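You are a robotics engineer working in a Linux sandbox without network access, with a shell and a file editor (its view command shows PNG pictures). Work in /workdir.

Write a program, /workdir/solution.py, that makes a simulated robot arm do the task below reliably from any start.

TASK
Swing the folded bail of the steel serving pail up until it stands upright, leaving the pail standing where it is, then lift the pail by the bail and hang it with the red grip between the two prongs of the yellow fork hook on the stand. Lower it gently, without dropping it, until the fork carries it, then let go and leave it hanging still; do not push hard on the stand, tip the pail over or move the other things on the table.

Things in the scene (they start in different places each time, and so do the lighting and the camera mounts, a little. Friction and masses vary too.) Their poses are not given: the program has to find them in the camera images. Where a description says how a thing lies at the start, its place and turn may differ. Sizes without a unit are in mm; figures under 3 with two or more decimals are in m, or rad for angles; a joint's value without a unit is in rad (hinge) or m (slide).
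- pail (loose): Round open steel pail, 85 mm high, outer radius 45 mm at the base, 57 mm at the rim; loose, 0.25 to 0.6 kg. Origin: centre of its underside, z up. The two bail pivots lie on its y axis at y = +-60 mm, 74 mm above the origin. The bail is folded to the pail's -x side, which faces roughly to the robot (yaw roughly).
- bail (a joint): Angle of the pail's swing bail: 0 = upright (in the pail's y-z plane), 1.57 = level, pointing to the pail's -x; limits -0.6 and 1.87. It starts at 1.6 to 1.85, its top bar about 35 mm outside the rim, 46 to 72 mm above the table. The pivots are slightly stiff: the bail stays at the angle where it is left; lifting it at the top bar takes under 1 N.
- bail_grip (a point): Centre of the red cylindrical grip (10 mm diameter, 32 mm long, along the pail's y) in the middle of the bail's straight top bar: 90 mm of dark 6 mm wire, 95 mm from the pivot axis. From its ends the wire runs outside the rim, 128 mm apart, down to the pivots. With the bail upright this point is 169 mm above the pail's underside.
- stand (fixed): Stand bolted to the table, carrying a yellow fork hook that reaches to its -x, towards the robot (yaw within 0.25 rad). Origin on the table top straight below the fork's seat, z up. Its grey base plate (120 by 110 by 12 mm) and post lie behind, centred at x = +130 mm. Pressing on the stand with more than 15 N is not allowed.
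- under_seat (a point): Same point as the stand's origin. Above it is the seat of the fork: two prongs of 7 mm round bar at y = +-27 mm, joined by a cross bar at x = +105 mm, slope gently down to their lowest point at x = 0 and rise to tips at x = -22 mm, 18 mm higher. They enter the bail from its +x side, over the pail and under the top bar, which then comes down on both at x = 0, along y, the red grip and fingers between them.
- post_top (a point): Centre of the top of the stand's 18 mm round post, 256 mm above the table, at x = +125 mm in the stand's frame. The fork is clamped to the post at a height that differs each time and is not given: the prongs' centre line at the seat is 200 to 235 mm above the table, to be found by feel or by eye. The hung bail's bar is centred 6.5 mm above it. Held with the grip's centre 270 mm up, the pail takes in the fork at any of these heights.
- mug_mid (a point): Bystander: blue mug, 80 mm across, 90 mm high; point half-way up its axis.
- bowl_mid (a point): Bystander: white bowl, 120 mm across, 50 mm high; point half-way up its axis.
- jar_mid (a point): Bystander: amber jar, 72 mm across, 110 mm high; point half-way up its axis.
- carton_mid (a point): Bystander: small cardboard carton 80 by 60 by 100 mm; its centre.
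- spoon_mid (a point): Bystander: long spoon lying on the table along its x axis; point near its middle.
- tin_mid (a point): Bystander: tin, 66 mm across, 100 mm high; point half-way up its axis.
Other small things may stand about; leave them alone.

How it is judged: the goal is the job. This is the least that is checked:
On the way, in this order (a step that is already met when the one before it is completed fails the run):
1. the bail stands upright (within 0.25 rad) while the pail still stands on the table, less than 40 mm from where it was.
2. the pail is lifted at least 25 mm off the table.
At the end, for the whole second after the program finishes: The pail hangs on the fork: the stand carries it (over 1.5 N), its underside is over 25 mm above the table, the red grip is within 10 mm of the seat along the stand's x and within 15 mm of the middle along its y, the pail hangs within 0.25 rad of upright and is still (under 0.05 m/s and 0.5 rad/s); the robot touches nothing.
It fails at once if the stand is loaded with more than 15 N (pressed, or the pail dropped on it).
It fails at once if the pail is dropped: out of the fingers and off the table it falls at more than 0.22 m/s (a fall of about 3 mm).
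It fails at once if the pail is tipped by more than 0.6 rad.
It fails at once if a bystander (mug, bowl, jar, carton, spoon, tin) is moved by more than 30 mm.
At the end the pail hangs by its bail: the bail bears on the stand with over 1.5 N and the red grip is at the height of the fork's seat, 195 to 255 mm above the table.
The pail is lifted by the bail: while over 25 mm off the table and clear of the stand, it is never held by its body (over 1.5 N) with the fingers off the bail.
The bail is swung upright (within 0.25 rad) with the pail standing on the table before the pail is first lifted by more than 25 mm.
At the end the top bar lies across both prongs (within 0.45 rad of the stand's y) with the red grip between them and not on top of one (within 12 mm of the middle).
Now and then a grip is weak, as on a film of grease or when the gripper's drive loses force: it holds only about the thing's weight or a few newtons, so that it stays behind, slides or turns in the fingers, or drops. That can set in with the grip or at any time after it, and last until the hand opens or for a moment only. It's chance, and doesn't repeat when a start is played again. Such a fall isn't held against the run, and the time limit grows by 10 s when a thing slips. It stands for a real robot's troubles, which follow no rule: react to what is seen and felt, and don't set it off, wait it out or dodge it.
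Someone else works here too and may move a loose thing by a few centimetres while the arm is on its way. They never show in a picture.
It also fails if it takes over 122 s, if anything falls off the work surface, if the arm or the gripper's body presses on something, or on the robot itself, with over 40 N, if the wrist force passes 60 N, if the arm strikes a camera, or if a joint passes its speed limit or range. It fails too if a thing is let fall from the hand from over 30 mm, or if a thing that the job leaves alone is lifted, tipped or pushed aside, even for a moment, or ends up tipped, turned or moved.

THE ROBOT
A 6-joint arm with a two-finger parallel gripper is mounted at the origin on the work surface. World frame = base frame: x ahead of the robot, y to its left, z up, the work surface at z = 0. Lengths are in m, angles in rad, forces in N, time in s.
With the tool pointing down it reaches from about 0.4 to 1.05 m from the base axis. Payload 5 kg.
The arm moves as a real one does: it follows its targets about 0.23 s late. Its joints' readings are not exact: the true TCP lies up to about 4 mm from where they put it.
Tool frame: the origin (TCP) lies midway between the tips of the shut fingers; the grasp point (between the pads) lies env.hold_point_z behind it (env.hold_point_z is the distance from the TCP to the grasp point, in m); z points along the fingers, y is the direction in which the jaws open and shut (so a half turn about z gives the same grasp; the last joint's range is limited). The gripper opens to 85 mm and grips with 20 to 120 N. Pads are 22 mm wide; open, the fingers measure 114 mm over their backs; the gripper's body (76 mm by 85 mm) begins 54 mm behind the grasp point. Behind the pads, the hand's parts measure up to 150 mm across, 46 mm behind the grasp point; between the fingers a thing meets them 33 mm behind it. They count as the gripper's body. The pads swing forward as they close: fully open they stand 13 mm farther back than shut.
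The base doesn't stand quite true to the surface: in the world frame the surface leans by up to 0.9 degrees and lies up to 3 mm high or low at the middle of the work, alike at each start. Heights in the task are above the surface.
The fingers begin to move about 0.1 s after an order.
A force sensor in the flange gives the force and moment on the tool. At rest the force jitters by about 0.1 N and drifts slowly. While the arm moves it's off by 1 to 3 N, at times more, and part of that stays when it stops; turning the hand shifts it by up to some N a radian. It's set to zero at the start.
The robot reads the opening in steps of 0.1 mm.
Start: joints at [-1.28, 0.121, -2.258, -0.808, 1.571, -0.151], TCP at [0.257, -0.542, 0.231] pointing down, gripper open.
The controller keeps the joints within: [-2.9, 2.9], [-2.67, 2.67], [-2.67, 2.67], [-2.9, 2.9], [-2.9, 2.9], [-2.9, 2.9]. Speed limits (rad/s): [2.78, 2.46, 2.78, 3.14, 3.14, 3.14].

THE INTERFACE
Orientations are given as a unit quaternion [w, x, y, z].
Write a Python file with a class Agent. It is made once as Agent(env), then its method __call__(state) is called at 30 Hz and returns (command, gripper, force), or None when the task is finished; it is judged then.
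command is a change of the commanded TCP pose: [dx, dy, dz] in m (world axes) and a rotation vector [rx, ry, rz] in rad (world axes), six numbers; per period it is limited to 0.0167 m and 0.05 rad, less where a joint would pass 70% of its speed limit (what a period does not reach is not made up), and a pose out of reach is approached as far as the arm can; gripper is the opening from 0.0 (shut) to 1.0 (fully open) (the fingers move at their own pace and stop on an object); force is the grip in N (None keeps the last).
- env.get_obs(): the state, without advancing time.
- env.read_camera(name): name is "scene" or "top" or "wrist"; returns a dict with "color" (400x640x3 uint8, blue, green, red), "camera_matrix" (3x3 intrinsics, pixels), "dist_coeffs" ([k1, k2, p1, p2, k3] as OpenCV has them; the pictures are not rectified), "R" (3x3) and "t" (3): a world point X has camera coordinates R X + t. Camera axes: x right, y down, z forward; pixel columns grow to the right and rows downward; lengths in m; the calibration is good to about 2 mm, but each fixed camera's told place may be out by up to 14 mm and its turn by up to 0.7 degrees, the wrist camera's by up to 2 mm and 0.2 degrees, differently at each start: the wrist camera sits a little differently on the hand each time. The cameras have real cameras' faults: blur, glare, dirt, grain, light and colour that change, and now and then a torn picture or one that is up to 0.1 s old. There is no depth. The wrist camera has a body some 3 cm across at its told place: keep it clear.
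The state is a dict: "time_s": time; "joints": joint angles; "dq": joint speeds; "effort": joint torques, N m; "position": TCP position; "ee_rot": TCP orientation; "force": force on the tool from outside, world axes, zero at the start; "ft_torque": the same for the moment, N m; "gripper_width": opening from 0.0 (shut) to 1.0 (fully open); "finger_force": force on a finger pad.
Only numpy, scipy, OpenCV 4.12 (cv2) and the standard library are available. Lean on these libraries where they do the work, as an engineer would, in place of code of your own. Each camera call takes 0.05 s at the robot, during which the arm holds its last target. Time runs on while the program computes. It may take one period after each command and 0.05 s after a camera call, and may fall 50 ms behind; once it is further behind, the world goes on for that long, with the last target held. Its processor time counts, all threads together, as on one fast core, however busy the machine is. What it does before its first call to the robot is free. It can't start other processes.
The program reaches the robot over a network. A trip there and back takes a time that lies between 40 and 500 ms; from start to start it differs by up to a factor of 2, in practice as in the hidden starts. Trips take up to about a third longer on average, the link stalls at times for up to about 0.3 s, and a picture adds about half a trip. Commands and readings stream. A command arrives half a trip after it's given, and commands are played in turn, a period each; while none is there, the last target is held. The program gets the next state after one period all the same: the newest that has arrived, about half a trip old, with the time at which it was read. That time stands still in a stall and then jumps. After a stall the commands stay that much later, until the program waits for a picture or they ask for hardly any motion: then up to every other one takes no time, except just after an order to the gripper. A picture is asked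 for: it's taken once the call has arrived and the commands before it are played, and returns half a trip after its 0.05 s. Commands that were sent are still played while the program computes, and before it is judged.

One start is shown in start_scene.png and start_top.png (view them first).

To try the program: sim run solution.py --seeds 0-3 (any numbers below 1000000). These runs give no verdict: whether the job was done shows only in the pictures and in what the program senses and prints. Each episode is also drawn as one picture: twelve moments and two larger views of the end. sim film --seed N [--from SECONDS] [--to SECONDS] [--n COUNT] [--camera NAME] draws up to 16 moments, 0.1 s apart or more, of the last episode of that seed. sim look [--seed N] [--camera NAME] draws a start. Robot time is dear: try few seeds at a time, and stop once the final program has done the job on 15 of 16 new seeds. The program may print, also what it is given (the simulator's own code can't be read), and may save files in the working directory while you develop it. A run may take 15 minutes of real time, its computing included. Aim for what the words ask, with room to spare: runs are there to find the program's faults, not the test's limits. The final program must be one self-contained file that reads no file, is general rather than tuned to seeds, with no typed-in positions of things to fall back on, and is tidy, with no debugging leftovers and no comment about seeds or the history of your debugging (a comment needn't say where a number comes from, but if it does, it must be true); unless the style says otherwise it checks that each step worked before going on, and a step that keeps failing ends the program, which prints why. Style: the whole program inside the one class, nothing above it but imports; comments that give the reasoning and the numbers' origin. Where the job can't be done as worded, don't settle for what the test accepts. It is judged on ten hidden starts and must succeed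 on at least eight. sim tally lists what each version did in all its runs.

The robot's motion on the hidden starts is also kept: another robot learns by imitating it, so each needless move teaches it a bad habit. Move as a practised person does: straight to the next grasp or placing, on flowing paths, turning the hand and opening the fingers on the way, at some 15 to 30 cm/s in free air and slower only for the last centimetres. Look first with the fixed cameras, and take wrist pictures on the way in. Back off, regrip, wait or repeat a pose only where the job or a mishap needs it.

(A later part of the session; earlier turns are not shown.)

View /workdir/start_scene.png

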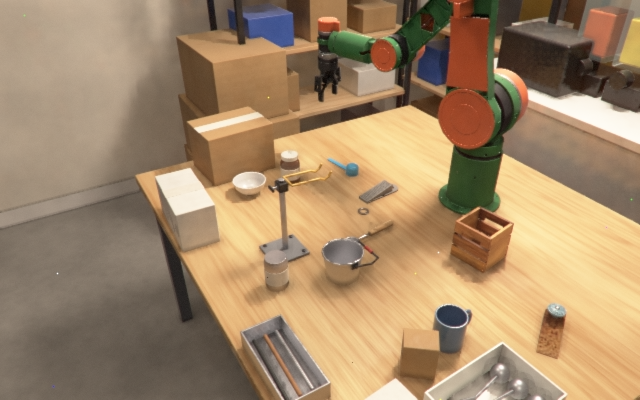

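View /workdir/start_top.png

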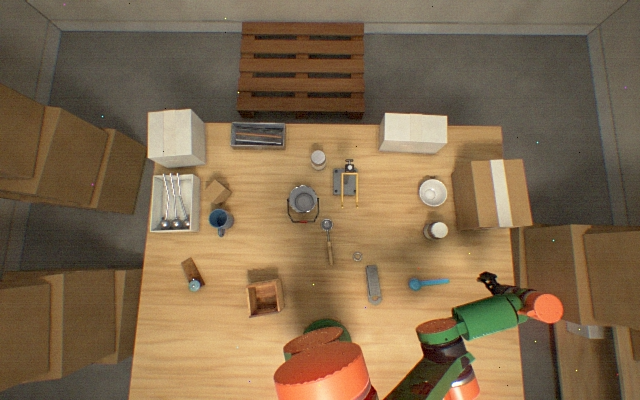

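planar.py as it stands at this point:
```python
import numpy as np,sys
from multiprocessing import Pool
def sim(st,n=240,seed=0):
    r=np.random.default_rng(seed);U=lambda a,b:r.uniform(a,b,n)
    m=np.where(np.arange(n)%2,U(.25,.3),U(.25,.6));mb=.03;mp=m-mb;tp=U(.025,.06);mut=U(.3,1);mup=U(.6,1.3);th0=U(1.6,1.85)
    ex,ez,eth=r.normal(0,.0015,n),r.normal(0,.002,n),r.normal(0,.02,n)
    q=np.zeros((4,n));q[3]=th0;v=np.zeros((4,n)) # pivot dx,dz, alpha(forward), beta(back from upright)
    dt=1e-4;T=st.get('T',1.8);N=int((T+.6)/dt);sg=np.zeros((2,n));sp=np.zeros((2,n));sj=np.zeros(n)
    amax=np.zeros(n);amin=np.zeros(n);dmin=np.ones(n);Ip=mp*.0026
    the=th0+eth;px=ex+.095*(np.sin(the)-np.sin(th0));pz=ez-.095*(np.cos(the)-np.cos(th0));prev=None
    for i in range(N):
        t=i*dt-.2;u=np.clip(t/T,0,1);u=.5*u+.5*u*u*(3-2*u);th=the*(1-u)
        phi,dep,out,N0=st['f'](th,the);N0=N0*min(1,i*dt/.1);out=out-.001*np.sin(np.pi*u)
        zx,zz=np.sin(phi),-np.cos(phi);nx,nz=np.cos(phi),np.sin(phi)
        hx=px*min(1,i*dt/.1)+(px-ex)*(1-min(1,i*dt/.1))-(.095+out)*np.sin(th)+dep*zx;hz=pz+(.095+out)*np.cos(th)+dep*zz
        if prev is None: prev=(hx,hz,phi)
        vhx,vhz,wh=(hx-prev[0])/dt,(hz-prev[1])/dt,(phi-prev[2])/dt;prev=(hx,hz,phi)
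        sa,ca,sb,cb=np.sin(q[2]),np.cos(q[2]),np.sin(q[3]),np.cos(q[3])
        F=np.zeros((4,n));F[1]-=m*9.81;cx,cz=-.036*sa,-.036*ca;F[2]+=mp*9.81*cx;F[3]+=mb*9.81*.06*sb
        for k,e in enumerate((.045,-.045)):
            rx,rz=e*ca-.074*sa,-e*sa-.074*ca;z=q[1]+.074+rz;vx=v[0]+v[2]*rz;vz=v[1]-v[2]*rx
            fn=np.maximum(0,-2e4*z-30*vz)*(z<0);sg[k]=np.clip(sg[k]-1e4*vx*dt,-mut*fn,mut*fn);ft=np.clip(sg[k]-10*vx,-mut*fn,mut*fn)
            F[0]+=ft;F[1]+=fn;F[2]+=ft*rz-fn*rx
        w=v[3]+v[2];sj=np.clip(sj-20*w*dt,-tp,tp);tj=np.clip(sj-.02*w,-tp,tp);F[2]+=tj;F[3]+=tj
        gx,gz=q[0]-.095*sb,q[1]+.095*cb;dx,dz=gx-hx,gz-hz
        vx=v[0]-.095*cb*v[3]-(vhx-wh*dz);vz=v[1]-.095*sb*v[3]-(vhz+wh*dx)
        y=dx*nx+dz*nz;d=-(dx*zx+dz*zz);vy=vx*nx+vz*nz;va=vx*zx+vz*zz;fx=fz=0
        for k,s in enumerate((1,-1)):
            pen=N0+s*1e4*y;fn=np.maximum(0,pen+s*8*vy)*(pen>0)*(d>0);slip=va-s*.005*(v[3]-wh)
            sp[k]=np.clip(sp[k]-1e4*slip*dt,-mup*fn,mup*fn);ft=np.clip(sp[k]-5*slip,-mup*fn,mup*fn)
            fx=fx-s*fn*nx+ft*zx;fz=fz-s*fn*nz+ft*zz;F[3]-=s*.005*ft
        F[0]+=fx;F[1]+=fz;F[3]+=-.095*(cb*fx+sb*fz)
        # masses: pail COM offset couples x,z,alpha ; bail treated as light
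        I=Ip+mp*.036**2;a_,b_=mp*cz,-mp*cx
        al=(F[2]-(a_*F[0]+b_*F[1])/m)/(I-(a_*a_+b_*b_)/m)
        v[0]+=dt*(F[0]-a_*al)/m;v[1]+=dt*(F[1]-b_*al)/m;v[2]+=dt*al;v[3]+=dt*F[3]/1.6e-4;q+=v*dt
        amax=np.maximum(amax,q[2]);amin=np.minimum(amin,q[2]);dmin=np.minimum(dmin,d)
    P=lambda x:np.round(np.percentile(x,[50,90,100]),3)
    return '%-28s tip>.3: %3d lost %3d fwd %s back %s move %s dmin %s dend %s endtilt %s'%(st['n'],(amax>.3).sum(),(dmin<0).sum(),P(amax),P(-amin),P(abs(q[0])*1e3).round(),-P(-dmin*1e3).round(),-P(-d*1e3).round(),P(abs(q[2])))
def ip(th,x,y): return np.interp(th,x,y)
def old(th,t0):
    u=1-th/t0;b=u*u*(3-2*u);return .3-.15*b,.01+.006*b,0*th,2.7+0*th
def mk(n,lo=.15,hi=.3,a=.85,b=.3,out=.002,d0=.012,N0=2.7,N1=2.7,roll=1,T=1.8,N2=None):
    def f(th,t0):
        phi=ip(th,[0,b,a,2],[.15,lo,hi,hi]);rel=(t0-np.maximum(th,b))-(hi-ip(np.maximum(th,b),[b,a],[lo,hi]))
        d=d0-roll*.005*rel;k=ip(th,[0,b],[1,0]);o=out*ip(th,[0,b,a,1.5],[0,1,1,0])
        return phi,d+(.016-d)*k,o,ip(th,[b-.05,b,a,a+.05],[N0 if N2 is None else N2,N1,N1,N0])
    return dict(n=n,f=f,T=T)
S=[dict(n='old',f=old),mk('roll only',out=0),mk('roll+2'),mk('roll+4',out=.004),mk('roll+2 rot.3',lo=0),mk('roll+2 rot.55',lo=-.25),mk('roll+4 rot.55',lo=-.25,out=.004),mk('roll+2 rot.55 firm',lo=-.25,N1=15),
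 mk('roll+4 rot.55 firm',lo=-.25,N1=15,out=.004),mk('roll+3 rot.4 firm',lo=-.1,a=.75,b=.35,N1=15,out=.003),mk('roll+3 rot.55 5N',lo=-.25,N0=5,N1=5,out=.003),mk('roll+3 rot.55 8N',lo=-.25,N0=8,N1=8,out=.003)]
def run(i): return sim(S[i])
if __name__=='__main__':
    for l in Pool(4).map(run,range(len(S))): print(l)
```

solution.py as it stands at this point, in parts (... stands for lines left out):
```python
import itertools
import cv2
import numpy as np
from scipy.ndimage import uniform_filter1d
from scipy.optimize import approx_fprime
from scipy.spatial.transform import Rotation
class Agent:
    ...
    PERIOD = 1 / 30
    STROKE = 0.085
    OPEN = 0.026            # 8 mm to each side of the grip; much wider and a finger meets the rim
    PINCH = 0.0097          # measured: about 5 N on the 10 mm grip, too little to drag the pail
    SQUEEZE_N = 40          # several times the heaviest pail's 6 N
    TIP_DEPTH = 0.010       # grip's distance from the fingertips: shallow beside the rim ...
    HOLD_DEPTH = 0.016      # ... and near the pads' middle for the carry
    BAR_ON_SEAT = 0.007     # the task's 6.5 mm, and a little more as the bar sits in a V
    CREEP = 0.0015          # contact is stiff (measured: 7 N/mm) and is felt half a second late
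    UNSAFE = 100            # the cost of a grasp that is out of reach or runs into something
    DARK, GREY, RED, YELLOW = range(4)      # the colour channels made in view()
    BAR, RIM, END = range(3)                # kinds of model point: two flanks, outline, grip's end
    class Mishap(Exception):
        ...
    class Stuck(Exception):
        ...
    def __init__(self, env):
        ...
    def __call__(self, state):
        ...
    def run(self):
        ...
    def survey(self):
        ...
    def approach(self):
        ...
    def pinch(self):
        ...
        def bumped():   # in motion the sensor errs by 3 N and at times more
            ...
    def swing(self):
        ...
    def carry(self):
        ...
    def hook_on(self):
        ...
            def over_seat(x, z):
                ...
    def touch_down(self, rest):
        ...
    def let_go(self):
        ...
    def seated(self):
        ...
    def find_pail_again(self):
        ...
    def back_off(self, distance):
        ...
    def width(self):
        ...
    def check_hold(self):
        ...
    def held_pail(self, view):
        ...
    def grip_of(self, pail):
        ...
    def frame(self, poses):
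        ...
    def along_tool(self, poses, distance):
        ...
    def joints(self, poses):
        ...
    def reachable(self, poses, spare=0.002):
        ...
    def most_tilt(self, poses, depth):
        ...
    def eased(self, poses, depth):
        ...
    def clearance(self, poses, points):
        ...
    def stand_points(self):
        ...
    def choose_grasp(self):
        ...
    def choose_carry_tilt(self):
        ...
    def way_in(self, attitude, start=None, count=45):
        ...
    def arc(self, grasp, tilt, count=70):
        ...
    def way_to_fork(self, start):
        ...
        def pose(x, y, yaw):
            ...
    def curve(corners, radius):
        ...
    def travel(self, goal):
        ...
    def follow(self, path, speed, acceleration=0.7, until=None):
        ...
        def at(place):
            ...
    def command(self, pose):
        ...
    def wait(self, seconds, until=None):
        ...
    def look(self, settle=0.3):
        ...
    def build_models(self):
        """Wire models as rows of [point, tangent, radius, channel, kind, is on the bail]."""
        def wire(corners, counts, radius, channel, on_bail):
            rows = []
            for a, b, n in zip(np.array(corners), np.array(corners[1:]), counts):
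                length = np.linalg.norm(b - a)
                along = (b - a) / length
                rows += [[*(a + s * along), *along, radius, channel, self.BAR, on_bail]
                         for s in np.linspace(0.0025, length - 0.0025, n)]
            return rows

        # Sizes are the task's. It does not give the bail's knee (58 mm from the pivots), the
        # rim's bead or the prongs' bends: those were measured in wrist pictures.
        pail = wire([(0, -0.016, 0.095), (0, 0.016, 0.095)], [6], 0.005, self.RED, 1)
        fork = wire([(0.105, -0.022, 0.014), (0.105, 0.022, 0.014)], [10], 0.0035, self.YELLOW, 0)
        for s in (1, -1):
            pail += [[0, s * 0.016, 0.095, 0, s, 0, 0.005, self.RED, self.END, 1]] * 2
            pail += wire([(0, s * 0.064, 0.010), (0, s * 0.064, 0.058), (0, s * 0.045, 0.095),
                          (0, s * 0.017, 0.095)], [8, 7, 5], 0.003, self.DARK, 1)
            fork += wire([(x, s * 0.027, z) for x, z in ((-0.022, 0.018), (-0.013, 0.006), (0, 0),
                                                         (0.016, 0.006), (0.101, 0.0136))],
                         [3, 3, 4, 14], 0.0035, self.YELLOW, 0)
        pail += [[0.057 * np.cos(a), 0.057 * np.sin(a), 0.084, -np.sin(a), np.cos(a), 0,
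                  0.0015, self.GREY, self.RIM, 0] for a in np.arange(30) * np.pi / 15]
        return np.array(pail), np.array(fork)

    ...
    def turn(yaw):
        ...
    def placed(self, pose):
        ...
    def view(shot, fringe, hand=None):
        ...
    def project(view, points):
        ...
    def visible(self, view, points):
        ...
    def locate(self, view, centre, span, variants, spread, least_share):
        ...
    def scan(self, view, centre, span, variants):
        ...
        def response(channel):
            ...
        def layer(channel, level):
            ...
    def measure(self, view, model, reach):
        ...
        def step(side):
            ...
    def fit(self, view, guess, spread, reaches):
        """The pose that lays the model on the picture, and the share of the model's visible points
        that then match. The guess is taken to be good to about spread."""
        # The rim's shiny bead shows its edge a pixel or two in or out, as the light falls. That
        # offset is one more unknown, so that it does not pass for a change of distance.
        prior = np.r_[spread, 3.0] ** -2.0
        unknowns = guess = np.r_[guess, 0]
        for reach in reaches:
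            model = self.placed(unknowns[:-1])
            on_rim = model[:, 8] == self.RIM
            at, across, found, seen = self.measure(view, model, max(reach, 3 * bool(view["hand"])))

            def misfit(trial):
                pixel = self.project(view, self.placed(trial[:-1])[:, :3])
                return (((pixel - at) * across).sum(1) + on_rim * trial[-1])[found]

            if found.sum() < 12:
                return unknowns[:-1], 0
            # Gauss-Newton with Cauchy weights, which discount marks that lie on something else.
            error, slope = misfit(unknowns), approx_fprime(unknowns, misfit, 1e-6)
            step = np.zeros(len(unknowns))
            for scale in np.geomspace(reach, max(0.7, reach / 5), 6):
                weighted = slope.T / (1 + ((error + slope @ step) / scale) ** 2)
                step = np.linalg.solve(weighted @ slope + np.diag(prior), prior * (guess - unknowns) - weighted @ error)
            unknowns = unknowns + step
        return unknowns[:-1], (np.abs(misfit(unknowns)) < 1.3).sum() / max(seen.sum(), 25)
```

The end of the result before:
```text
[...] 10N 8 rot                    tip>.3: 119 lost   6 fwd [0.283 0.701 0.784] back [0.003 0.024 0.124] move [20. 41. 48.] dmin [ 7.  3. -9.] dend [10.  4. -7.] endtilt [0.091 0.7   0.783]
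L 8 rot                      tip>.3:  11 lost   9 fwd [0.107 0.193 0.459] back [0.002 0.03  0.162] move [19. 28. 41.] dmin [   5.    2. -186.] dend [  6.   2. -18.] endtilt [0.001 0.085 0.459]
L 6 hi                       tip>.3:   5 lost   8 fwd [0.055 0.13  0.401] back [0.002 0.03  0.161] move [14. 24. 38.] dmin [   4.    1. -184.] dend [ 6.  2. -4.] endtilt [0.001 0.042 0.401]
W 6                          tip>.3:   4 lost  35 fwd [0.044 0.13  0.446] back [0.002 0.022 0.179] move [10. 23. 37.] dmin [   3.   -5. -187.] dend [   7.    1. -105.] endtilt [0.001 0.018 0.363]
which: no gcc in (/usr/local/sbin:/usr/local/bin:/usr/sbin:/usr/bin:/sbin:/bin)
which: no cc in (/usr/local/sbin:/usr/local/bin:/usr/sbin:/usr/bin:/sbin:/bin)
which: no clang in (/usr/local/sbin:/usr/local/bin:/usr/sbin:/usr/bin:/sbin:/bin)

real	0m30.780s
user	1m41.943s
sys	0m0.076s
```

```bash
cd /workdir; cat > pl3.py <<'E'
from planar import *
def pr(n,d0=.018,sw=1.0,extra=.003,phi0=.3,mid=.3,end=.016,N=2.7,b=.4,T=1.8,phie=.15):
    def f(th,t0):
        p=ip(th,[0,b,sw,2],[phie,mid,phi0,phi0]);thc=np.maximum(th,b);pc=ip(thc,[0,b,sw,2],[phie,mid,phi0,phi0])
        d=d0-.005*((t0-thc)-(phi0-pc))-extra*ip(th,[b,sw],[1,0]);k=ip(th,[0,b],[1,0])
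        return p,d+(end-d)*k,0*th,ip(th,[sw-.03,sw+.03],[-10,N])
    return dict(n=n,f=f,T=T)
S=[pr('base'),pr('extra0',extra=0),pr('extra1.5',extra=.0015),pr('extra5',extra=.005,d0=.02),pr('sw1.15',sw=1.15),pr('sw.85',sw=.85),pr('b.3',b=.3),pr('b.5',b=.5),pr('mid0',mid=0),pr('mid.15',mid=.15),pr('N5',N=5),pr('slow',T=2.6),
pr('phi.45',phi0=.45,mid=.2),pr('phi0',phi0=0,mid=0),pr('phi-.2',phi0=-.2,mid=-.1),pr('phi-.2 sw.8',phi0=-.2,mid=-.1,sw=.8)]
def run(i): return sim(S[i])
for l in Pool(4).map(run,range(len(S))): print(l)
E
OMP_NUM_THREADS=1 python3 pl3.py; python3 - <<'E'
import pickle,numpy as np
np.set_printoptions(precision=1,suppress=True,linewidth=200)
for sd in (1,2,6,28):
    F,L,_=pickle.load(open('data/run_%d.pkl'%sd,'rb'));S=[l for l in L if l[0]=='swing'][:66]
    C=np.array([l[2][:3] for l in S]);P=np.array([l[1]['position'] for l in S]);c0=[f[5][0] for f in F if f[0]=='approach'][0][:3]+[0,0,.06]
    Cd=np.vstack([np.linspace(a,b,20) for a,b in zip(C,C[1:])]);k=np.linalg.norm(P[:,None]-Cd,axis=2).argmin(1);n=Cd[k]-c0;n/=np.linalg.norm(n,axis=1)[:,None]
    print(sd,'radial',(((P-Cd[k])*n).sum(1)*1e3)[8::4],'\n  angle',np.arccos(n[:,2])[8::4])
E
```

```text
base                         tip>.3:  17 lost   0 fwd [0.014 0.081 0.569] back [0.002 0.013 0.066] move [ 1.  4. 47.] dmin [9. 5. 1.] dend [17. 13. 10.] endtilt [0.001 0.001 0.568]
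extra0                       tip>.3:  49 lost   0 fwd [0.016 0.444 0.569] back [0.002 0.013 0.066] move [ 1. 36. 47.] dmin [12.  8.  4.] dend [17. 13. 10.] endtilt [0.001 0.443 0.568]
extra1.5                     tip>.3:  32 lost   0 fwd [0.014 0.397 0.569] back [0.002 0.013 0.066] move [ 1. 32. 47.] dmin [11.  7.  3.] dend [17. 13. 10.] endtilt [0.001 0.396 0.568]
extra5                       tip>.3:   6 lost   0 fwd [0.014 0.063 0.569] back [0.002 0.013 0.066] move [ 1.  3. 47.] dmin [9. 5. 1.] dend [16. 13. 10.] endtilt [0.001 0.001 0.568]
sw1.15                       tip>.3:  19 lost   0 fwd [0.012 0.095 0.63 ] back [0.002 0.013 0.058] move [ 1.  4. 52.] dmin [9. 5. 1.] dend [16. 13. 10.] endtilt [0.001 0.001 0.628]
sw.85                        tip>.3:  18 lost   0 fwd [0.016 0.1   0.52 ] back [0.002 0.013 0.074] move [ 1.  4. 43.] dmin [9. 6. 1.] dend [17. 13. 10.] endtilt [0.001 0.001 0.519]
b.3                          tip>.3:  21 lost   0 fwd [0.014 0.118 0.569] back [0.002 0.013 0.066] move [ 1.  5. 47.] dmin [9. 5. 1.] dend [17. 13. 10.] endtilt [0.001 0.001 0.568]
b.5                          tip>.3:  14 lost   0 fwd [0.014 0.07  0.569] back [0.002 0.013 0.066] move [ 1.  4. 47.] dmin [10.  6.  2.] dend [17. 13. 10.] endtilt [0.001 0.001 0.568]
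mid0                         tip>.3:  23 lost   0 fwd [0.014 0.092 0.572] back [0.002 0.013 0.066] move [ 1.  5. 47.] dmin [10.  6.  2.] dend [17. 13. 10.] endtilt [0.001 0.001 0.571]
mid.15                       tip>.3:  20 lost   0 fwd [0.014 0.092 0.571] back [0.002 0.013 0.066] move [ 1.  4. 47.] dmin [10.  6.  2.] dend [17. 13. 10.] endtilt [0.001 0.001 0.57 ]
N5                           tip>.3:  25 lost   0 fwd [0.016 0.305 0.57 ] back [0.002 0.013 0.052] move [ 1. 23. 47.] dmin [9. 6. 1.] dend [17. 13. 10.] endtilt [0.001 0.303 0.569]
slow                         tip>.3:  17 lost   0 fwd [0.014 0.076 0.58 ] back [0.002 0.013 0.064] move [ 1.  4. 48.] dmin [9. 5. 1.] dend [17. 13. 10.] endtilt [0.001 0.001 0.58 ]
phi.45                       tip>.3:  17 lost   0 fwd [0.017 0.076 0.502] back [0.002 0.014 0.054] move [ 1.  4. 41.] dmin [10.  6.  2.] dend [16. 13. 10.] endtilt [0.001 0.001 0.501]
phi0                         tip>.3:  30 lost   1 fwd [0.016 0.388 0.597] back [0.001 0.009 0.08 ] move [ 1. 31. 51.] dmin [  9.   5. -45.] dend [ 16.  13. -30.] endtilt [0.001 0.387 0.596]
phi-.2                       tip>.3:  42 lost   1 fwd [0.018 0.444 0.61 ] back [0.001 0.012 0.071] move [ 1. 36. 53.] dmin [  8.   4. -48.] dend [ 16.  13. -29.] endtilt [0.001 0.442 0.609]
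phi-.2 sw.8                  tip>.3:  34 lost   0 fwd [0.021 0.401 0.547] back [0.001 0.012 0.107] move [ 2. 33. 46.] dmin [8. 5. 2.] dend [17. 13. 10.] endtilt [0.001 0.399 0.546]
1 radial [ 0.1  0.1 -0.1 -0.1 -0.7 -0.4 -0.1  0.3  0.8  1.5  2.2  1.9 -0.  -0.   0. ] 
  angle [1.6 1.6 1.6 1.5 1.3 1.1 0.9 0.7 0.5 0.4 0.2 0.1 0.  0.  0. ]
2 radial [-0.1 -0.1 -0.4  0.  -0.3 -1.  -1.2 -0.3  0.   0.6  1.2  1.6  2.5] 
  angle [1.8 1.8 1.8 1.7 1.6 1.4 1.2 1.  0.8 0.6 0.5 0.3 0.1]
6 radial [-0.3 -0.3  1.3  1.9 -0.6 -1.7 -1.1 -1.  -0.6 -0.4 -3.7 -4.1  0.3  0.3  0.2] 
  angle [1.6 1.6 1.6 1.5 1.3 1.1 1.  0.8 0.6 0.4 0.3 0.2 0.  0.  0. ]
28 radial [-0.4 -0.4 -0.2  0.7 -0.1 -0.5 -0.2 -0.4 -0.   0.6  1.4  2.8  2.8  0.3  0.3] 
  angle [1.8 1.8 1.8 1.7 1.5 1.3 1.1 0.9 0.7 0.5 0.4 0.2 0.1 0.  0. ]
```

```bash
cd /workdir; cat > exp3.py <<'E'

_B=Agent
class Agent(_B):
    def run(s):
        s.survey();yield from s.approach();yield from s.pinch()
        P=s.pail.copy();tl=min(s.hand[4],.3)
        def at2(th):
            p=np.r_[s.grip_of(np.r_[P[:4],th]),P[3],tl,0];return s.along_tool(p,.008)
        yield from s.follow(np.array([at2(t) for t in np.linspace(P[4],1.1,30)]),.08)
        yield from s.wait(.3);s.opening=.016
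        h=s.along_tool(s.hand,.012);yield from s.follow(np.linspace(s.hand,h,9),.05);yield from s.wait(.8)
        F=s.frame(h);R=[]
        # push along the jaw direction while rising, then the reverse
        t=s.turn(P[3])@[np.cos(1.),0,np.sin(1.)];n=F[:,1]*np.sign(F[:,1]@t)
        d=np.r_[np.linspace(0,.014,50),np.linspace(.014,-.004,65),np.zeros(12)-.004]
        for x in d:
            yield s.command(h+np.r_[x*t,0,0,0]);R.append(np.r_[s.state['force']@t,s.state['force']@n,s.state['ft_torque']@F[:,0]*s.side/.215,(s.state['position']-h[:3])@t*1e3])
        R=np.array(R);R-=R[:8].mean(0);np.set_printoptions(precision=2,suppress=True,linewidth=220)
        print(R[:125].reshape(25,5,4).mean(1).T)
E
cat solution.py exp3.py > probe3.py; sim run probe3.py --seeds 1,28,3; python3 - <<'E'
import pickle,numpy as np
for sd in (1,2,6,28):
    F,L,_=pickle.load(open('data/run_%d.pkl'%sd,'rb'));i=[k for k,l in enumerate(L) if l[0]=='carry'][0];j=[k for k,l in enumerate(L) if l[0]=='hook_on'][12]
    print(sd,np.mean([l[1]['force'][2] for l in L[i:i+6]])-np.mean([l[1]['force'][2] for l in L[i+25:j]]))
E
```

```text
seed 1: ran (13.0 s, 0.12 s of it while the program computed)
  peaks (forces smoothed over 0.04 s; joint_speed as a share of its limit): {'wrist_N': 2.49, 'joint_speed': 0.24}
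  printed:
    [[ 0.02 -0.07  0.09  0.14 -0.08 -0.2  -0.59 -1.05 -1.05 -0.89 -1.4  -0.66 -0.65 -0.11  0.53  0.15 -0.2   0.72  0.53  0.91  0.57  0.79  0.78  0.38  0.34]
     [ 0.09 -0.14  0.06  0.19 -0.31 -0.84 -1.52 -1.79 -1.92 -1.82 -2.1  -1.57 -1.02 -0.    0.55 -0.26 -0.1   0.73  0.77  1.11  0.98  1.09  1.14  0.87  0.79]
     [-0.    0.    0.01  0.06  0.55  1.1   1.22  1.25  1.26  1.27  1.25  1.27  0.7   0.01 -0.01  0.01 -0.   -0.01 -0.03 -0.07 -0.06 -0.05 -0.09 -0.11 -0.11]
     [-0.01  0.03  0.12  0.61  2.21  3.79  5.07  6.46  7.93  9.36 10.78 12.21 13.33 13.35 12.28 10.47  8.72  7.12  5.7   4.28  2.87  1.47  0.06 -1.34 -2.75]]
seed 28: ran (14.78 s, 0.16 s of it while the program computed)
  peaks (forces smoothed over 0.04 s; joint_speed as a share of its limit): {'wrist_N': 3.34, 'joint_speed': 0.35}
  printed:
    [[ 0.1  -0.16 -0.3  -0.82 -0.94 -0.99 -0.52 -0.44 -0.72 -0.65 -0.51 -0.06 -0.09  0.37  1.05  0.58  0.69  0.25  0.8   1.03  1.3   0.94  1.23  1.    0.97]
     [ 0.14 -0.34 -1.07 -1.49 -1.98 -2.05 -1.71 -1.57 -1.83 -1.83 -1.74 -1.35 -1.37  0.73  1.29  0.96  1.09  0.71  1.06  0.99  1.53  1.26  1.69  1.69  1.31]
     [-0.07  0.2   1.01  1.22  1.19  1.2   1.22  1.27  1.25  1.26  1.28  1.32  1.35 -0.23 -0.8  -0.83 -0.82 -0.79 -0.85 -0.88 -0.83 -0.84 -0.76 -0.83 -0.91]
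     [-0.02  0.05  0.3   1.33  2.96  4.29  5.56  7.    8.43  9.85 11.28 12.69 13.62 13.52 12.28 10.54  8.82  7.12  5.65  4.21  2.81  1.39 -0.02 -1.42 -2.82]]
seed 3: ran (12.74 s, 0.1 s of it while the program computed)
  peaks (forces smoothed over 0.04 s; joint_speed as a share of its limit): {'wrist_N': 4.49, 'joint_speed': 0.28}; upsets: ['pail was moved 25 mm at 1.8 s']
  printed:
    [[ 0.   -0.12 -0.28 -0.31 -0.73 -0.85 -0.98 -1.15 -1.06 -1.32 -1.14 -0.85 -0.87 -0.6  -0.28  0.42  0.76  0.95  0.57  0.39 -0.26 -0.03  0.31  0.62  0.73]
     [-0.03 -0.09 -0.25 -0.3  -1.42 -2.18 -2.56 -1.64 -1.52 -1.55 -1.3  -1.   -0.46 -0.26 -0.    0.62  1.02  1.02  0.84  0.6  -0.17  0.29  0.85  0.89  1.26]
     [ 0.   -0.    0.01  0.38  1.39  2.11  2.4   1.42  1.3   1.29  1.03  1.04  0.5   0.03 -0.02 -0.06 -0.06 -0.07 -0.08 -0.08 -0.06 -0.07 -0.1  -0.14 -0.16]
     [-0.01  0.03  0.09  0.59  2.45  3.95  5.21  6.65  8.18  9.53 10.99 12.41 13.39 13.2  11.81 10.03  8.24  6.77  5.31  3.91  2.53  1.1  -0.31 -1.7  -3.12]]
seed 1 drawn, picture: /workdir/pics/film_60_1.png
seed 3 drawn, picture: /workdir/pics/film_60_3.png
seed 28 drawn, picture: /workdir/pics/film_60_28.png
3 run
1 1.027871214803511
2 8.827692711292807
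6 1.9508287429084383
28 6.500539651924453
```

```bash
cd /workdir; cat > exp3.py <<'E'

_B=Agent
class Agent(_B):
    def run(s):
        s.survey();s.TIP_DEPTH=.018;yield from s.approach();yield from s.pinch()
        P=s.pail.copy();tl=.3;np.set_printoptions(precision=2,suppress=True,linewidth=220)
        def at2(th):
            d=.018-.005*(P[4]-max(th,.5))-.005*np.interp(th,[.5,1],[1,0])+.008*np.interp(th,[0,.5],[1,0])
            return s.along_tool(np.r_[s.grip_of(np.r_[P[:4],th]),P[3],tl,0],d)
        F=s.frame(s.hand);R=[];q0=s.state['ft_torque']@F[:,0]
        def rec(): R.append([np.arctan2(-(s.state['position']-.013*F[:,2]-P[:3])@s.turn(P[3])[:,0],s.state['position'][2]+.013-.074-P[2]),(s.state['ft_torque']@F[:,0]-q0)*s.side/.218])
        for th in np.r_[np.linspace(P[4],0,120),np.zeros(10),np.linspace(0,.35,35),.35*np.ones(15)]:
            if th<.95: s.opening=.012
            yield s.command(at2(th));rec()
        print(np.array(R).reshape(-1,5,2).mean(1).T)
E
cat solution.py exp3.py > probe3.py; sim run probe3.py --seeds 1,3;  python3 - <<'E'
import pickle,numpy as np
for sd in (1,2,6,28):
    F,L,_=pickle.load(open('data/run_%d.pkl'%sd,'rb'));i=[k for k,l in enumerate(L) if l[0]=='carry'][0];j=[k for k,l in enumerate(L) if l[0]=='hook_on'][12]
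    print(sd,np.round([l[1]['force'][2] for l in L[i-20:j:5]],1))
E
```

```text
seed 1: ran (12.33 s, 0.1 s of it while the program computed)
  peaks (forces smoothed over 0.04 s; joint_speed as a share of its limit): {'wrist_N': 1.68, 'joint_speed': 0.24}
  printed:
    [[ 1.65  1.66  1.66  1.61  1.53  1.46  1.39  1.32  1.25  1.18  1.11  1.04  0.96  0.88  0.81  0.74  0.67  0.6   0.53  0.47  0.4   0.34  0.27  0.21  0.14  0.07  0.02  0.   -0.    0.03  0.09  0.14  0.19  0.24  0.29  0.33]
     [-0.04 -0.05 -0.27 -0.27 -0.27 -0.25 -0.21 -0.23 -0.16 -0.16 -0.2  -0.35 -1.11 -1.14 -1.11 -1.12 -1.13 -1.15 -1.14 -1.07 -1.08 -1.11 -1.12 -1.15 -1.16 -1.2  -1.25 -1.18 -1.26 -1.48 -1.5  -1.5  -1.51 -1.5  -1.51 -1.45]]
seed 3: ran (12.07 s, 0.1 s of it while the program computed)
  peaks (forces smoothed over 0.04 s; joint_speed as a share of its limit): {'wrist_N': 2.99, 'joint_speed': 0.28}; upsets: ['pail was moved 25 mm at 1.8 s']
  printed:
    [[ 1.68  1.69  1.68  1.62  1.54  1.47  1.4   1.33  1.25  1.18  1.11  1.05  0.97  0.89  0.81  0.74  0.67  0.6   0.53  0.46  0.4   0.33  0.26  0.2   0.13  0.06  0.01  0.    0.    0.04  0.1   0.15  0.2   0.25  0.3   0.33]
     [-0.32 -0.46 -0.7  -0.69 -0.64 -0.63 -0.63 -0.56 -0.54 -0.51 -1.24 -2.81 -2.46 -2.47 -2.47 -2.51 -2.47 -2.48 -2.51 -2.42 -2.42 -2.46 -2.5  -2.49 -2.53 -2.57 -2.62 -2.54 -2.66 -2.87 -2.89 -2.89 -2.87 -2.88 -2.84 -2.81]]
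seed 1 drawn, picture: /workdir/pics/film_62_1.png
seed 3 drawn, picture: /workdir/pics/film_62_3.png
2 run
1 [ 4.   2.4  0.6  4.5  3.7 -2.7 -3.2 -3.9 -3.9 -4.  -2.8 -2.3 -2.6 -3.1
 -4.2 -2.3 -4.2 -4.3 -3.  -3.8 -2.2 -3.  -0.6 -4.1 -1.3 -2.2 -1.6 -3.2]
2 [ 0.   1.8 -0.3  0.7  0.7  4.8  4.7  6.2 -5.4 -6.6 -4.9 -4.3 -4.  -5.2
 -5.9 -4.6 -4.8 -5.1 -3.7 -4.6 -4.6 -2.8 -4.6]
6 [ 3.9  3.8  4.1  0.2  4.7 -5.7 -6.7 -6.5 -6.9 -7.4 -5.6 -5.3 -4.3 -5.8
 -5.2 -6.7 -6.8 -7.3 -5.8]
28 [ 0.4  5.7  5.9  5.1  5.2  1.3  0.8 -4.1 -6.2 -4.9 -4.3 -3.2 -1.4 -3.6
 -5.3 -3.6 -5.  -4.3 -2.6 -3.2 -2.8 -3.6 -4.1 -4.4 -4.3 -4.4]
```

```bash
cd /workdir; sed -i 's/tp=U(.025,.06)/tp=U(.018,.035)/; s/mb=.03;/mb=.02;/' planar.py; python3 - <<'E'
s=open('pl3.py').read()
a=s.index('S=[');b=s.index('def run')
s=s[:a]+'''S=[pr('d18 e3'),pr('d16 e2',d0=.016,extra=.002),pr('d16 e1',d0=.016,extra=.001),pr('d16 e0',d0=.016,extra=0),pr('d13 e1 b.55',d0=.013,extra=.001,b=.55),pr('d13 e0 b.55',d0=.013,extra=0,b=.55),pr('d13 e0 b.7',d0=.013,extra=0,b=.7),pr('d16 e2 b.55',d0=.016,extra=.002,b=.55),
pr('d16 e2 sw1.2',d0=.016,extra=.002,b=.55,sw=1.2),pr('d16 e2 sw.8',d0=.016,extra=.002,b=.55,sw=.8),pr('d16 e2 N1.5',d0=.016,extra=.002,b=.55,N=1.5),pr('d16 e2 N5',d0=.016,extra=.002,b=.55,N=5),
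pr('phi0',phi0=0,mid=0,d0=.016,extra=.002,b=.55),pr('phi-.2',phi0=-.2,mid=-.1,d0=.016,extra=.002,b=.55),pr('phi-.2 sw.7',phi0=-.2,mid=-.1,sw=.7,d0=.016,extra=.002,b=.45),pr('phi0 sw.8',phi0=0,mid=0,sw=.8,d0=.016,extra=.002,b=.45)]
'''+s[b:]
open('pl3.py','w').write(s)
E
OMP_NUM_THREADS=1 python3 pl3.py; sim film --seed 1 --from 5 --to 11 --n 12 --camera wrist
```

```bash
cd /workdir; cp $(ls -t pics/part_* | head -1) m.png
```

View /workdir/m.png

```text
d18 e3                       tip>.3:   0 lost   0 fwd [0.006 0.051 0.097] back [0.002 0.024 0.07 ] move [1. 3. 7.] dmin [9. 6. 1.] dend [16. 13. 10.] endtilt [0.    0.001 0.001]
d16 e2                       tip>.3:   0 lost   0 fwd [0.006 0.053 0.121] back [0.002 0.024 0.07 ] move [1. 3. 7.] dmin [8. 5. 0.] dend [16. 13. 10.] endtilt [0.    0.001 0.001]
d16 e1                       tip>.3:   0 lost   0 fwd [0.006 0.053 0.197] back [0.002 0.024 0.07 ] move [1. 3. 7.] dmin [9. 6. 1.] dend [16. 13. 10.] endtilt [0.    0.001 0.001]
d16 e0                       tip>.3:   4 lost   0 fwd [0.006 0.056 0.471] back [0.002 0.024 0.07 ] move [ 1.  4. 38.] dmin [10.  6.  2.] dend [16. 13. 10.] endtilt [0.    0.001 0.467]
d13 e1 b.55                  tip>.3:   0 lost   1 fwd [0.006 0.053 0.148] back [0.002 0.024 0.07 ] move [1. 3. 7.] dmin [  7.   3. -10.] dend [16. 13. -8.] endtilt [0.    0.001 0.001]
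d13 e0 b.55                  tip>.3:   4 lost   1 fwd [0.006 0.056 0.49 ] back [0.002 0.024 0.07 ] move [ 1.  4. 39.] dmin [ 8.  4. -3.] dend [16. 13. -1.] endtilt [0.    0.001 0.486]
d13 e0 b.7                   tip>.3:   8 lost   0 fwd [0.006 0.057 0.514] back [0.002 0.024 0.07 ] move [ 1.  4. 41.] dmin [8. 5. 0.] dend [16. 13. 10.] endtilt [0.    0.001 0.511]
d16 e2 b.55                  tip>.3:   0 lost   0 fwd [0.006 0.051 0.106] back [0.002 0.024 0.07 ] move [1. 3. 7.] dmin [9. 5. 1.] dend [16. 13. 10.] endtilt [0.    0.001 0.001]
d16 e2 sw1.2                 tip>.3:   0 lost   0 fwd [0.006 0.036 0.099] back [0.002 0.022 0.063] move [1. 3. 6.] dmin [9. 5. 1.] dend [16. 13. 10.] endtilt [0.    0.001 0.001]
d16 e2 sw.8                  tip>.3:   0 lost   0 fwd [0.006 0.077 0.124] back [0.003 0.025 0.082] move [ 1.  3. 10.] dmin [9. 6. 0.] dend [16. 13. 10.] endtilt [0.    0.001 0.001]
d16 e2 N1.5                  tip>.3:   0 lost   0 fwd [0.005 0.049 0.106] back [0.002 0.028 0.075] move [1. 3. 8.] dmin [9. 5. 1.] dend [16. 13. 10.] endtilt [0.    0.001 0.001]
d16 e2 N5                    tip>.3:   0 lost   0 fwd [0.008 0.053 0.118] back [0.002 0.015 0.057] move [1. 3. 6.] dmin [9. 5. 1.] dend [16. 13. 10.] endtilt [0.    0.001 0.001]
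phi0                         tip>.3:   2 lost   0 fwd [0.004 0.056 0.426] back [0.001 0.033 0.083] move [ 1.  4. 34.] dmin [9. 5. 2.] dend [16. 13. 10.] endtilt [0.    0.001 0.419]
phi-.2                       tip>.3:   7 lost   0 fwd [0.005 0.057 0.502] back [0.001 0.028 0.071] move [ 1.  5. 41.] dmin [8. 5. 2.] dend [16. 13. 10.] endtilt [0.    0.001 0.497]
phi-.2 sw.7                  tip>.3:   6 lost   0 fwd [0.005 0.111 0.486] back [0.002 0.033 0.12 ] move [ 1.  8. 40.] dmin [8. 5. 1.] dend [16. 13.  9.] endtilt [0.    0.001 0.485]
phi0 sw.8                    tip>.3:   2 lost   0 fwd [0.004 0.082 0.418] back [0.001 0.039 0.101] move [ 1.  5. 33.] dmin [8. 5. 0.] dend [16. 13. 10.] endtilt [0.    0.001 0.405]
picture: /workdir/pics/part_1_1.png
```

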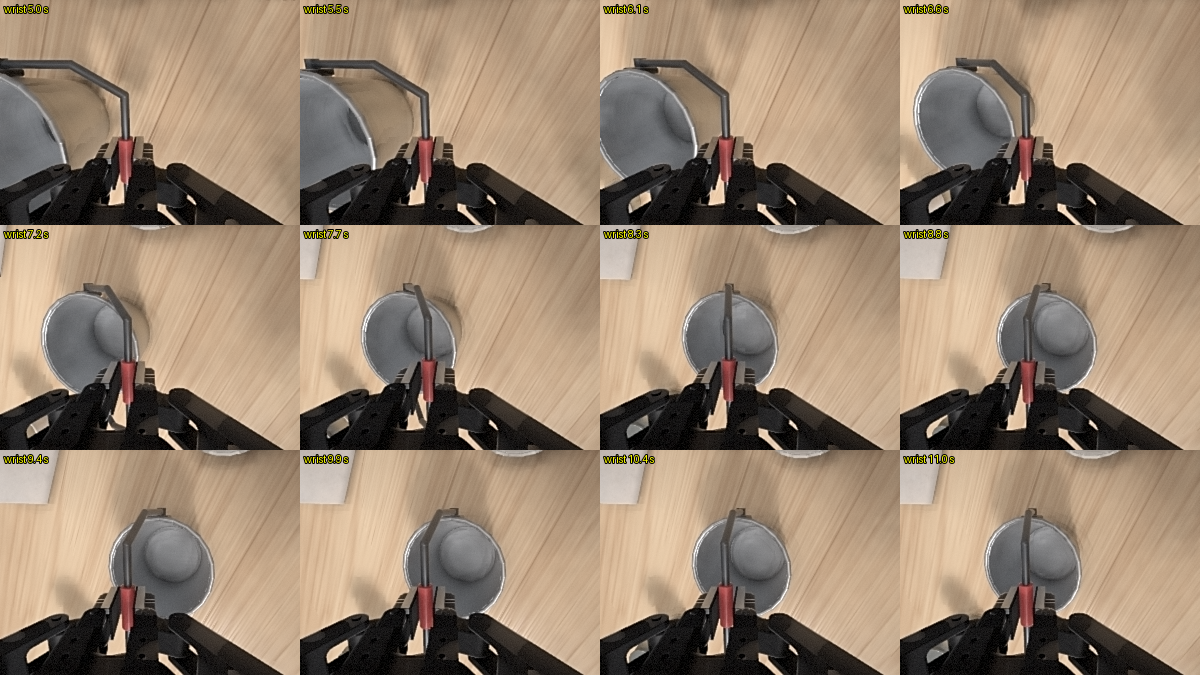

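```bash
cd /workdir; cat > rim.py <<'E'
import sys,pickle,numpy as np,cv2
from solution import Agent
rows=[]
for sd in (1,2,6,28):
    F,L,side=pickle.load(open('data/run_%s.pkl'%sd,'rb'));A=Agent(None);A.side=side
    pick=[[f for f in F if f[0]=='approach'][0],[f for f in F if f[0]=='approach'][-1],[f for f in F if f[0]=='swing'][-1],[f for f in F if f[0]=='let_go' or f[0]=='swing'][-1]];row=[]
    for tag,v,g,sp,re,(p,sh),t in pick:
        v=A.view(v,.005,v['hand']);p=p.copy()
        if tag=='swing': p=A.fit(v,np.r_[p[:2],pick[1][5][0][2],p[3:]],[.005,.005,.0001,.05,.1],(8,4,2))[0]
        a=np.linspace(0,2*np.pi,240);r=np.linspace(.063,.049,60)
        X=np.stack([r[:,None]*np.cos(a),r[:,None]*np.sin(a),.084+0*r[:,None]*a],-1)@A.turn(p[3]).T+p[:3]
        uv=A.project(v,X).astype(np.float32);I=cv2.remap(v['color'],uv,None,cv2.INTER_CUBIC);G=cv2.remap(v['maps'][...,1].copy(),uv,None,cv2.INTER_LINEAR)
        G=cv2.cvtColor(cv2.normalize(G,None,0,255,cv2.NORM_MINMAX).astype(np.uint8),cv2.COLOR_GRAY2BGR)
        I[25,::6]=G[25,::6]=(0,255,0);row.append(np.vstack([I,G]))
    rows.append(np.hstack(row))
cv2.imwrite('m.png',cv2.resize(np.vstack(rows),None,fx=2,fy=2))
E
python3 rim.py
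```

View /workdir/m.png

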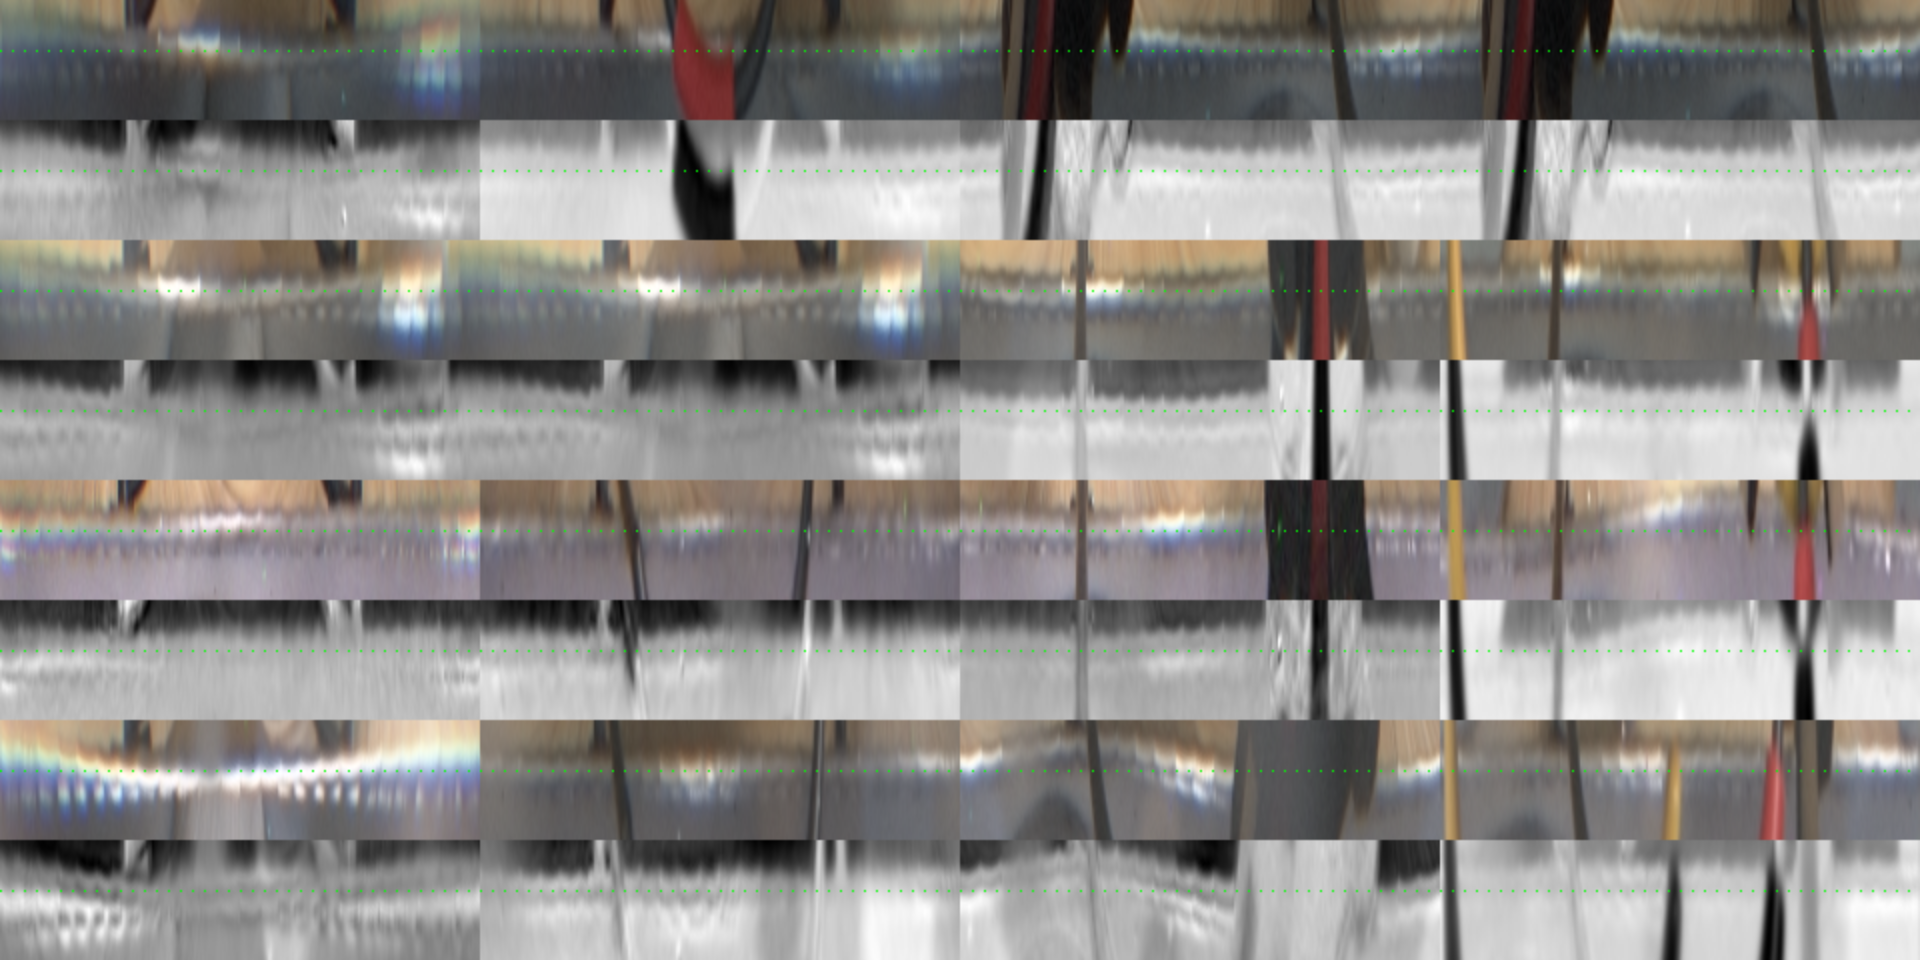

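```bash
cd /workdir; python3 - <<'E'
s=open('solution.py').read()
def cut(a,b,new):
    global s
    i=s.index(a);j=s.index(b,i);s=s[:i]+new+s[j:]
def rep(a,b):
    global s
    assert a in s,a
    s=s.replace(a,b)
rep("0.0015, self.GREY, self.RIM","0.0025, self.GREY, self.RIM")
rep("np.r_[spread, 3.0]","np.r_[spread, self.RP]")
rep("    UNSAFE =","    RP=.3\n    UNSAFE =")
open('solution.py','w').write(s)
E
cat > t4.py <<'E'
import sys,pickle,numpy as np,cv2
from solution import Agent
np.set_printoptions(precision=1,suppress=True,linewidth=220)
D={sd:pickle.load(open('data/run_%s.pkl'%sd,'rb')) for sd in (1,2,6,28)}
for RP,noend in((.01,0),(.3,0),(3,0),(.01,1)):
  print('RP',RP,noend)
  for sd,(F,L,side) in D.items():
    A=Agent(None);A.side=side;A.RP=RP;o=[]
    if noend: A.pail_parts=A.pail_parts[A.pail_parts[:,8]!=2]
    for tag,v,g,sp,re,(p,sh),t in F:
        if not v['hand'] or len(g)==4: continue
        v=A.view(v,.005,v['hand']);p,sh=A.fit(v,g,sp,re)
        M=A.placed(p);at,ac,f,seen=A.measure(v,M,3);e=((at-A.project(v,M[:,:3]))*ac).sum(1)
        s='%s z%.1f %.2f'%(tag[:2],p[2]*1e3,sh)
        if tag in('swing','hook_on'): s='%s %s %.2f'%(tag[:2],(A.grip_of(p)-v['hand'][0])@v['hand'][1]*1e3,sh)
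        elif not noend: s+=' th%.2f e%s r%.1f'%(p[4],e[M[:,8]==2][::2],np.median(e[(M[:,8]==1)&f]))
        o.append(s)
    print(' ',sd,' | '.join(o))
E
python3 t4.py
```

```text
RP 0.01 0
  1 ap z-0.3 0.93 th1.62 e[-1.7 -1.3] r-0.2 | sw [  8.9   4.1 -29.4] 0.35 | sw [-5.4 -3.   7.9] 0.29 | fi z-2.9 0.96 th0.73 e[-1.5 -0.9] r0.2 | ap z-2.4 0.94 th0.73 e[-1.1 -1.2] r0.0 | sw [ -0.5   0.6 -15.6] 0.78 | sw [ -0.3  -0.7 -16.1] 0.74 | ho [  1.8  -1.1 -17.5] 0.85 | ho [  0.4  -1.1 -16. ] 0.80 | ho [  0.5  -1.  -16. ] 0.81
  2 ap z-0.5 0.89 th1.82 e[-1.1  0. ] r0.0 | sw [  0.   -2.8 -13.8] 0.84 | ho [  2.3  -0.5 -14.5] 0.90 | le z52.6 0.79 th0.01 e[-1.6 -1.2] r-0.2
  6 ap z-0.9 0.92 th1.64 e[-0.4 -0.6] r-0.0 | sw [ 1.9 -0.1 -9.9] 0.33 | sw [ 1.9  2.1 -8.2] 0.30 | fi z-2.4 0.99 th0.31 e[-0.5 -0.8] r0.1 | ap z-1.5 0.95 th0.31 e[-0.1 -0.6] r-0.0 | sw [ -0.3  -2.9 -16.5] 0.83 | ho [  2.9  -1.  -17.1] 0.77 | le z36.8 0.68 th0.02 e[0. 0.] r-0.3
  28 ap z-0.5 0.90 th1.84 e[-0.1 -1.5] r0.1 | sw [-1.3 -3.2 -6.7] 0.21 | sw [-3.7 -2.3 -0.8] 0.20 | fi z-3.7 0.72 th0.01 e[-0.3 -1.8] r-0.1 | ap z-2.9 0.93 th0.02 e[ 0.1 -1.6] r-0.0 | sw [ -1.5  -1.3 -14.1] 0.79 | sw [ -1.4  -1.1 -14.2] 0.79 | ho [  0.3  -0.7 -15.3] 0.79 | ho [ -1.   -0.7 -14.2] 0.72 | ho [ -1.   -0.8 -13.7] 0.70 | le z43.7 0.79 th0.02 e[-0.8 -1.3] r-0.1
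RP 0.3 0
  1 ap z-0.4 0.94 th1.62 e[-1.7 -1.3] r-0.3 | sw [  7.6   4.1 -26.1] 0.33 | sw [-5.2 -3.2  7.4] 0.29 | fi z-2.7 0.96 th0.73 e[-1.5 -0.9] r0.2 | ap z-2.4 0.94 th0.73 e[-1.1 -1.2] r-0.0 | sw [ -0.5   0.6 -15.4] 0.78 | sw [ -0.3  -0.9 -16.1] 0.72 | ho [  1.7  -1.3 -17.3] 0.78 | ho [  0.3  -1.1 -15.8] 0.80 | ho [  0.4  -0.9 -15.9] 0.83
  2 ap z-0.5 0.89 th1.82 e[-1.1  0. ] r0.0 | sw [  0.   -2.8 -13.8] 0.84 | ho [  2.4  -0.5 -14.6] 0.84 | le z52.3 0.79 th0.01 e[-1.6 -1.2] r-0.3
  6 ap z-1.0 0.92 th1.64 e[-0.4 -0.5] r-0.0 | sw [  4.2   1.  -15.5] 0.25 | sw [ 2.   2.1 -8.5] 0.30 | fi z-2.4 0.99 th0.31 e[-0.5 -0.8] r0.1 | ap z-1.5 0.95 th0.31 e[-0.1 -0.6] r-0.0 | sw [ -0.4  -3.  -16.2] 0.77 | ho [  2.9  -0.9 -17. ] 0.79 | le z36.6 0.68 th0.02 e[0. 0.] r-0.3
  28 ap z-0.5 0.90 th1.84 e[-0.1 -1.5] r0.1 | sw [-1.2 -3.2 -7. ] 0.21 | sw [-3.7 -2.3 -0.9] 0.20 | fi z-4.8 0.76 th0.01 e[-0.2 -1.8] r-0.3 | ap z-2.8 0.93 th0.02 e[ 0.1 -1.6] r0.0 | sw [ -1.5  -1.3 -13.9] 0.79 | sw [ -1.6  -1.2 -13.8] 0.81 | ho [  0.2  -0.7 -15. ] 0.81 | ho [ -1.   -0.7 -13.9] 0.74 | ho [ -1.1  -0.8 -13.4] 0.72 | le z43.0 0.81 th0.02 e[-0.8 -1.4] r-0.4
RP 3 0
  1 ap z-0.6 0.95 th1.62 e[-1.8 -1.3] r-0.4 | sw [-2.5 -0.1 -0.3] 0.30 | sw [-2.4 -2.5  0.1] 0.31 | fi z-2.5 0.96 th0.73 e[-1.5 -0.9] r0.3 | ap z-2.4 0.94 th0.73 e[-1.1 -1.2] r-0.0 | sw [-2.7  0.1 -9.8] 0.74 | sw [-2.8 -1.4 -9.7] 0.50 | ho [-5.1 -3.1 -0.8] 0.39 | ho [-6.4 -2.9  0.1] 0.44 | ho [-6.5 -2.8  0.6] 0.41
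  2 ap z-0.5 0.89 th1.82 e[-1.  0.] r0.0 | sw [-3.3 -3.5 -6.7] 0.75 | ho [  2.4   0.2 -14.9] 0.76 | le z51.6 0.79 th0.01 e[-1.5 -1.6] r-0.5
  6 ap z-0.7 0.92 th1.64 e[-0.4 -0.7] r0.2 | sw [  2.7   0.6 -11.7] 0.29 | sw [ 1.4  1.6 -7.1] 0.28 | fi z-2.4 0.99 th0.31 e[-0.5 -0.8] r0.1 | ap z-1.5 0.95 th0.31 e[-0.1 -0.6] r0.0 | sw [ -0.9  -3.  -15.2] 0.80 | ho [  1.5  -1.5 -13. ] 0.81 | le z35.0 0.64 th0.02 e[-0.  0.] r-0.6
  28 ap z-0.4 0.90 th1.84 e[-0.1 -1.5] r0.2 | sw [-6.3 -3.5 -5.8] 0.00 | sw [-10.2  -4.5  15. ] 0.22 | fi z-11.4 0.81 th0.01 e[-0.1  0. ] r-1.7 | ap z-2.4 0.91 th0.02 e[ 0.1 -1.5] r0.1 | sw [ -2.1  -1.5 -12.1] 0.81 | sw [-5.8 -2.2 -2.6] 0.71 | ho [ -0.5  -0.9 -12.9] 0.81 | ho [ -1.9  -0.9 -11.5] 0.77 | ho [ -1.   -0.9 -13.4] 0.68 | le z41.5 0.79 th0.02 e[-0.8 -1.7] r-0.8
RP 0.01 1
  1 ap z-0.3 0.95 | sw [ -0.7   3.1 -27.6] 0.25 | sw [-7.4 -0.5 -7.4] 0.26 | fi z-3.0 0.99 | ap z-2.5 0.93 | sw [ -0.6   0.8 -16. ] 0.81 | sw [ -0.5  -0.6 -16.6] 0.80 | ho [  1.7  -1.  -17.8] 0.85 | ho [  0.3  -0.8 -16.5] 0.80 | ho [  0.4  -0.9 -16.3] 0.80
  2 ap z-0.6 0.91 | sw [ -0.   -2.8 -13.8] 0.82 | ho [  2.3  -0.5 -14.6] 0.83 | le z52.5 0.82
  6 ap z-0.9 0.91 | sw [  8.5   2.9 -28.7] 0.23 | sw [ 1.5  2.2 -8.8] 0.29 | fi z-2.5 0.99 | ap z-1.7 0.93 | sw [ -0.4  -2.9 -17. ] 0.73 | ho [  2.8  -0.8 -17.4] 0.80 | le z36.9 0.67
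  28 ap z-0.5 0.93 | sw [ -4.   -2.9 -13.2] 0.00 | sw [ -8.   -1.3 -11.7] 0.00 | fi z-3.9 0.75 | ap z-3.0 0.95 | sw [ -1.6  -1.3 -14.5] 0.80 | sw [ -1.6  -1.1 -14.5] 0.84 | ho [  0.1  -0.6 -15.9] 0.76 | ho [ -1.1  -0.6 -14.6] 0.71 | ho [ -1.2  -0.7 -14.2] 0.71 | le z43.5 0.82
```

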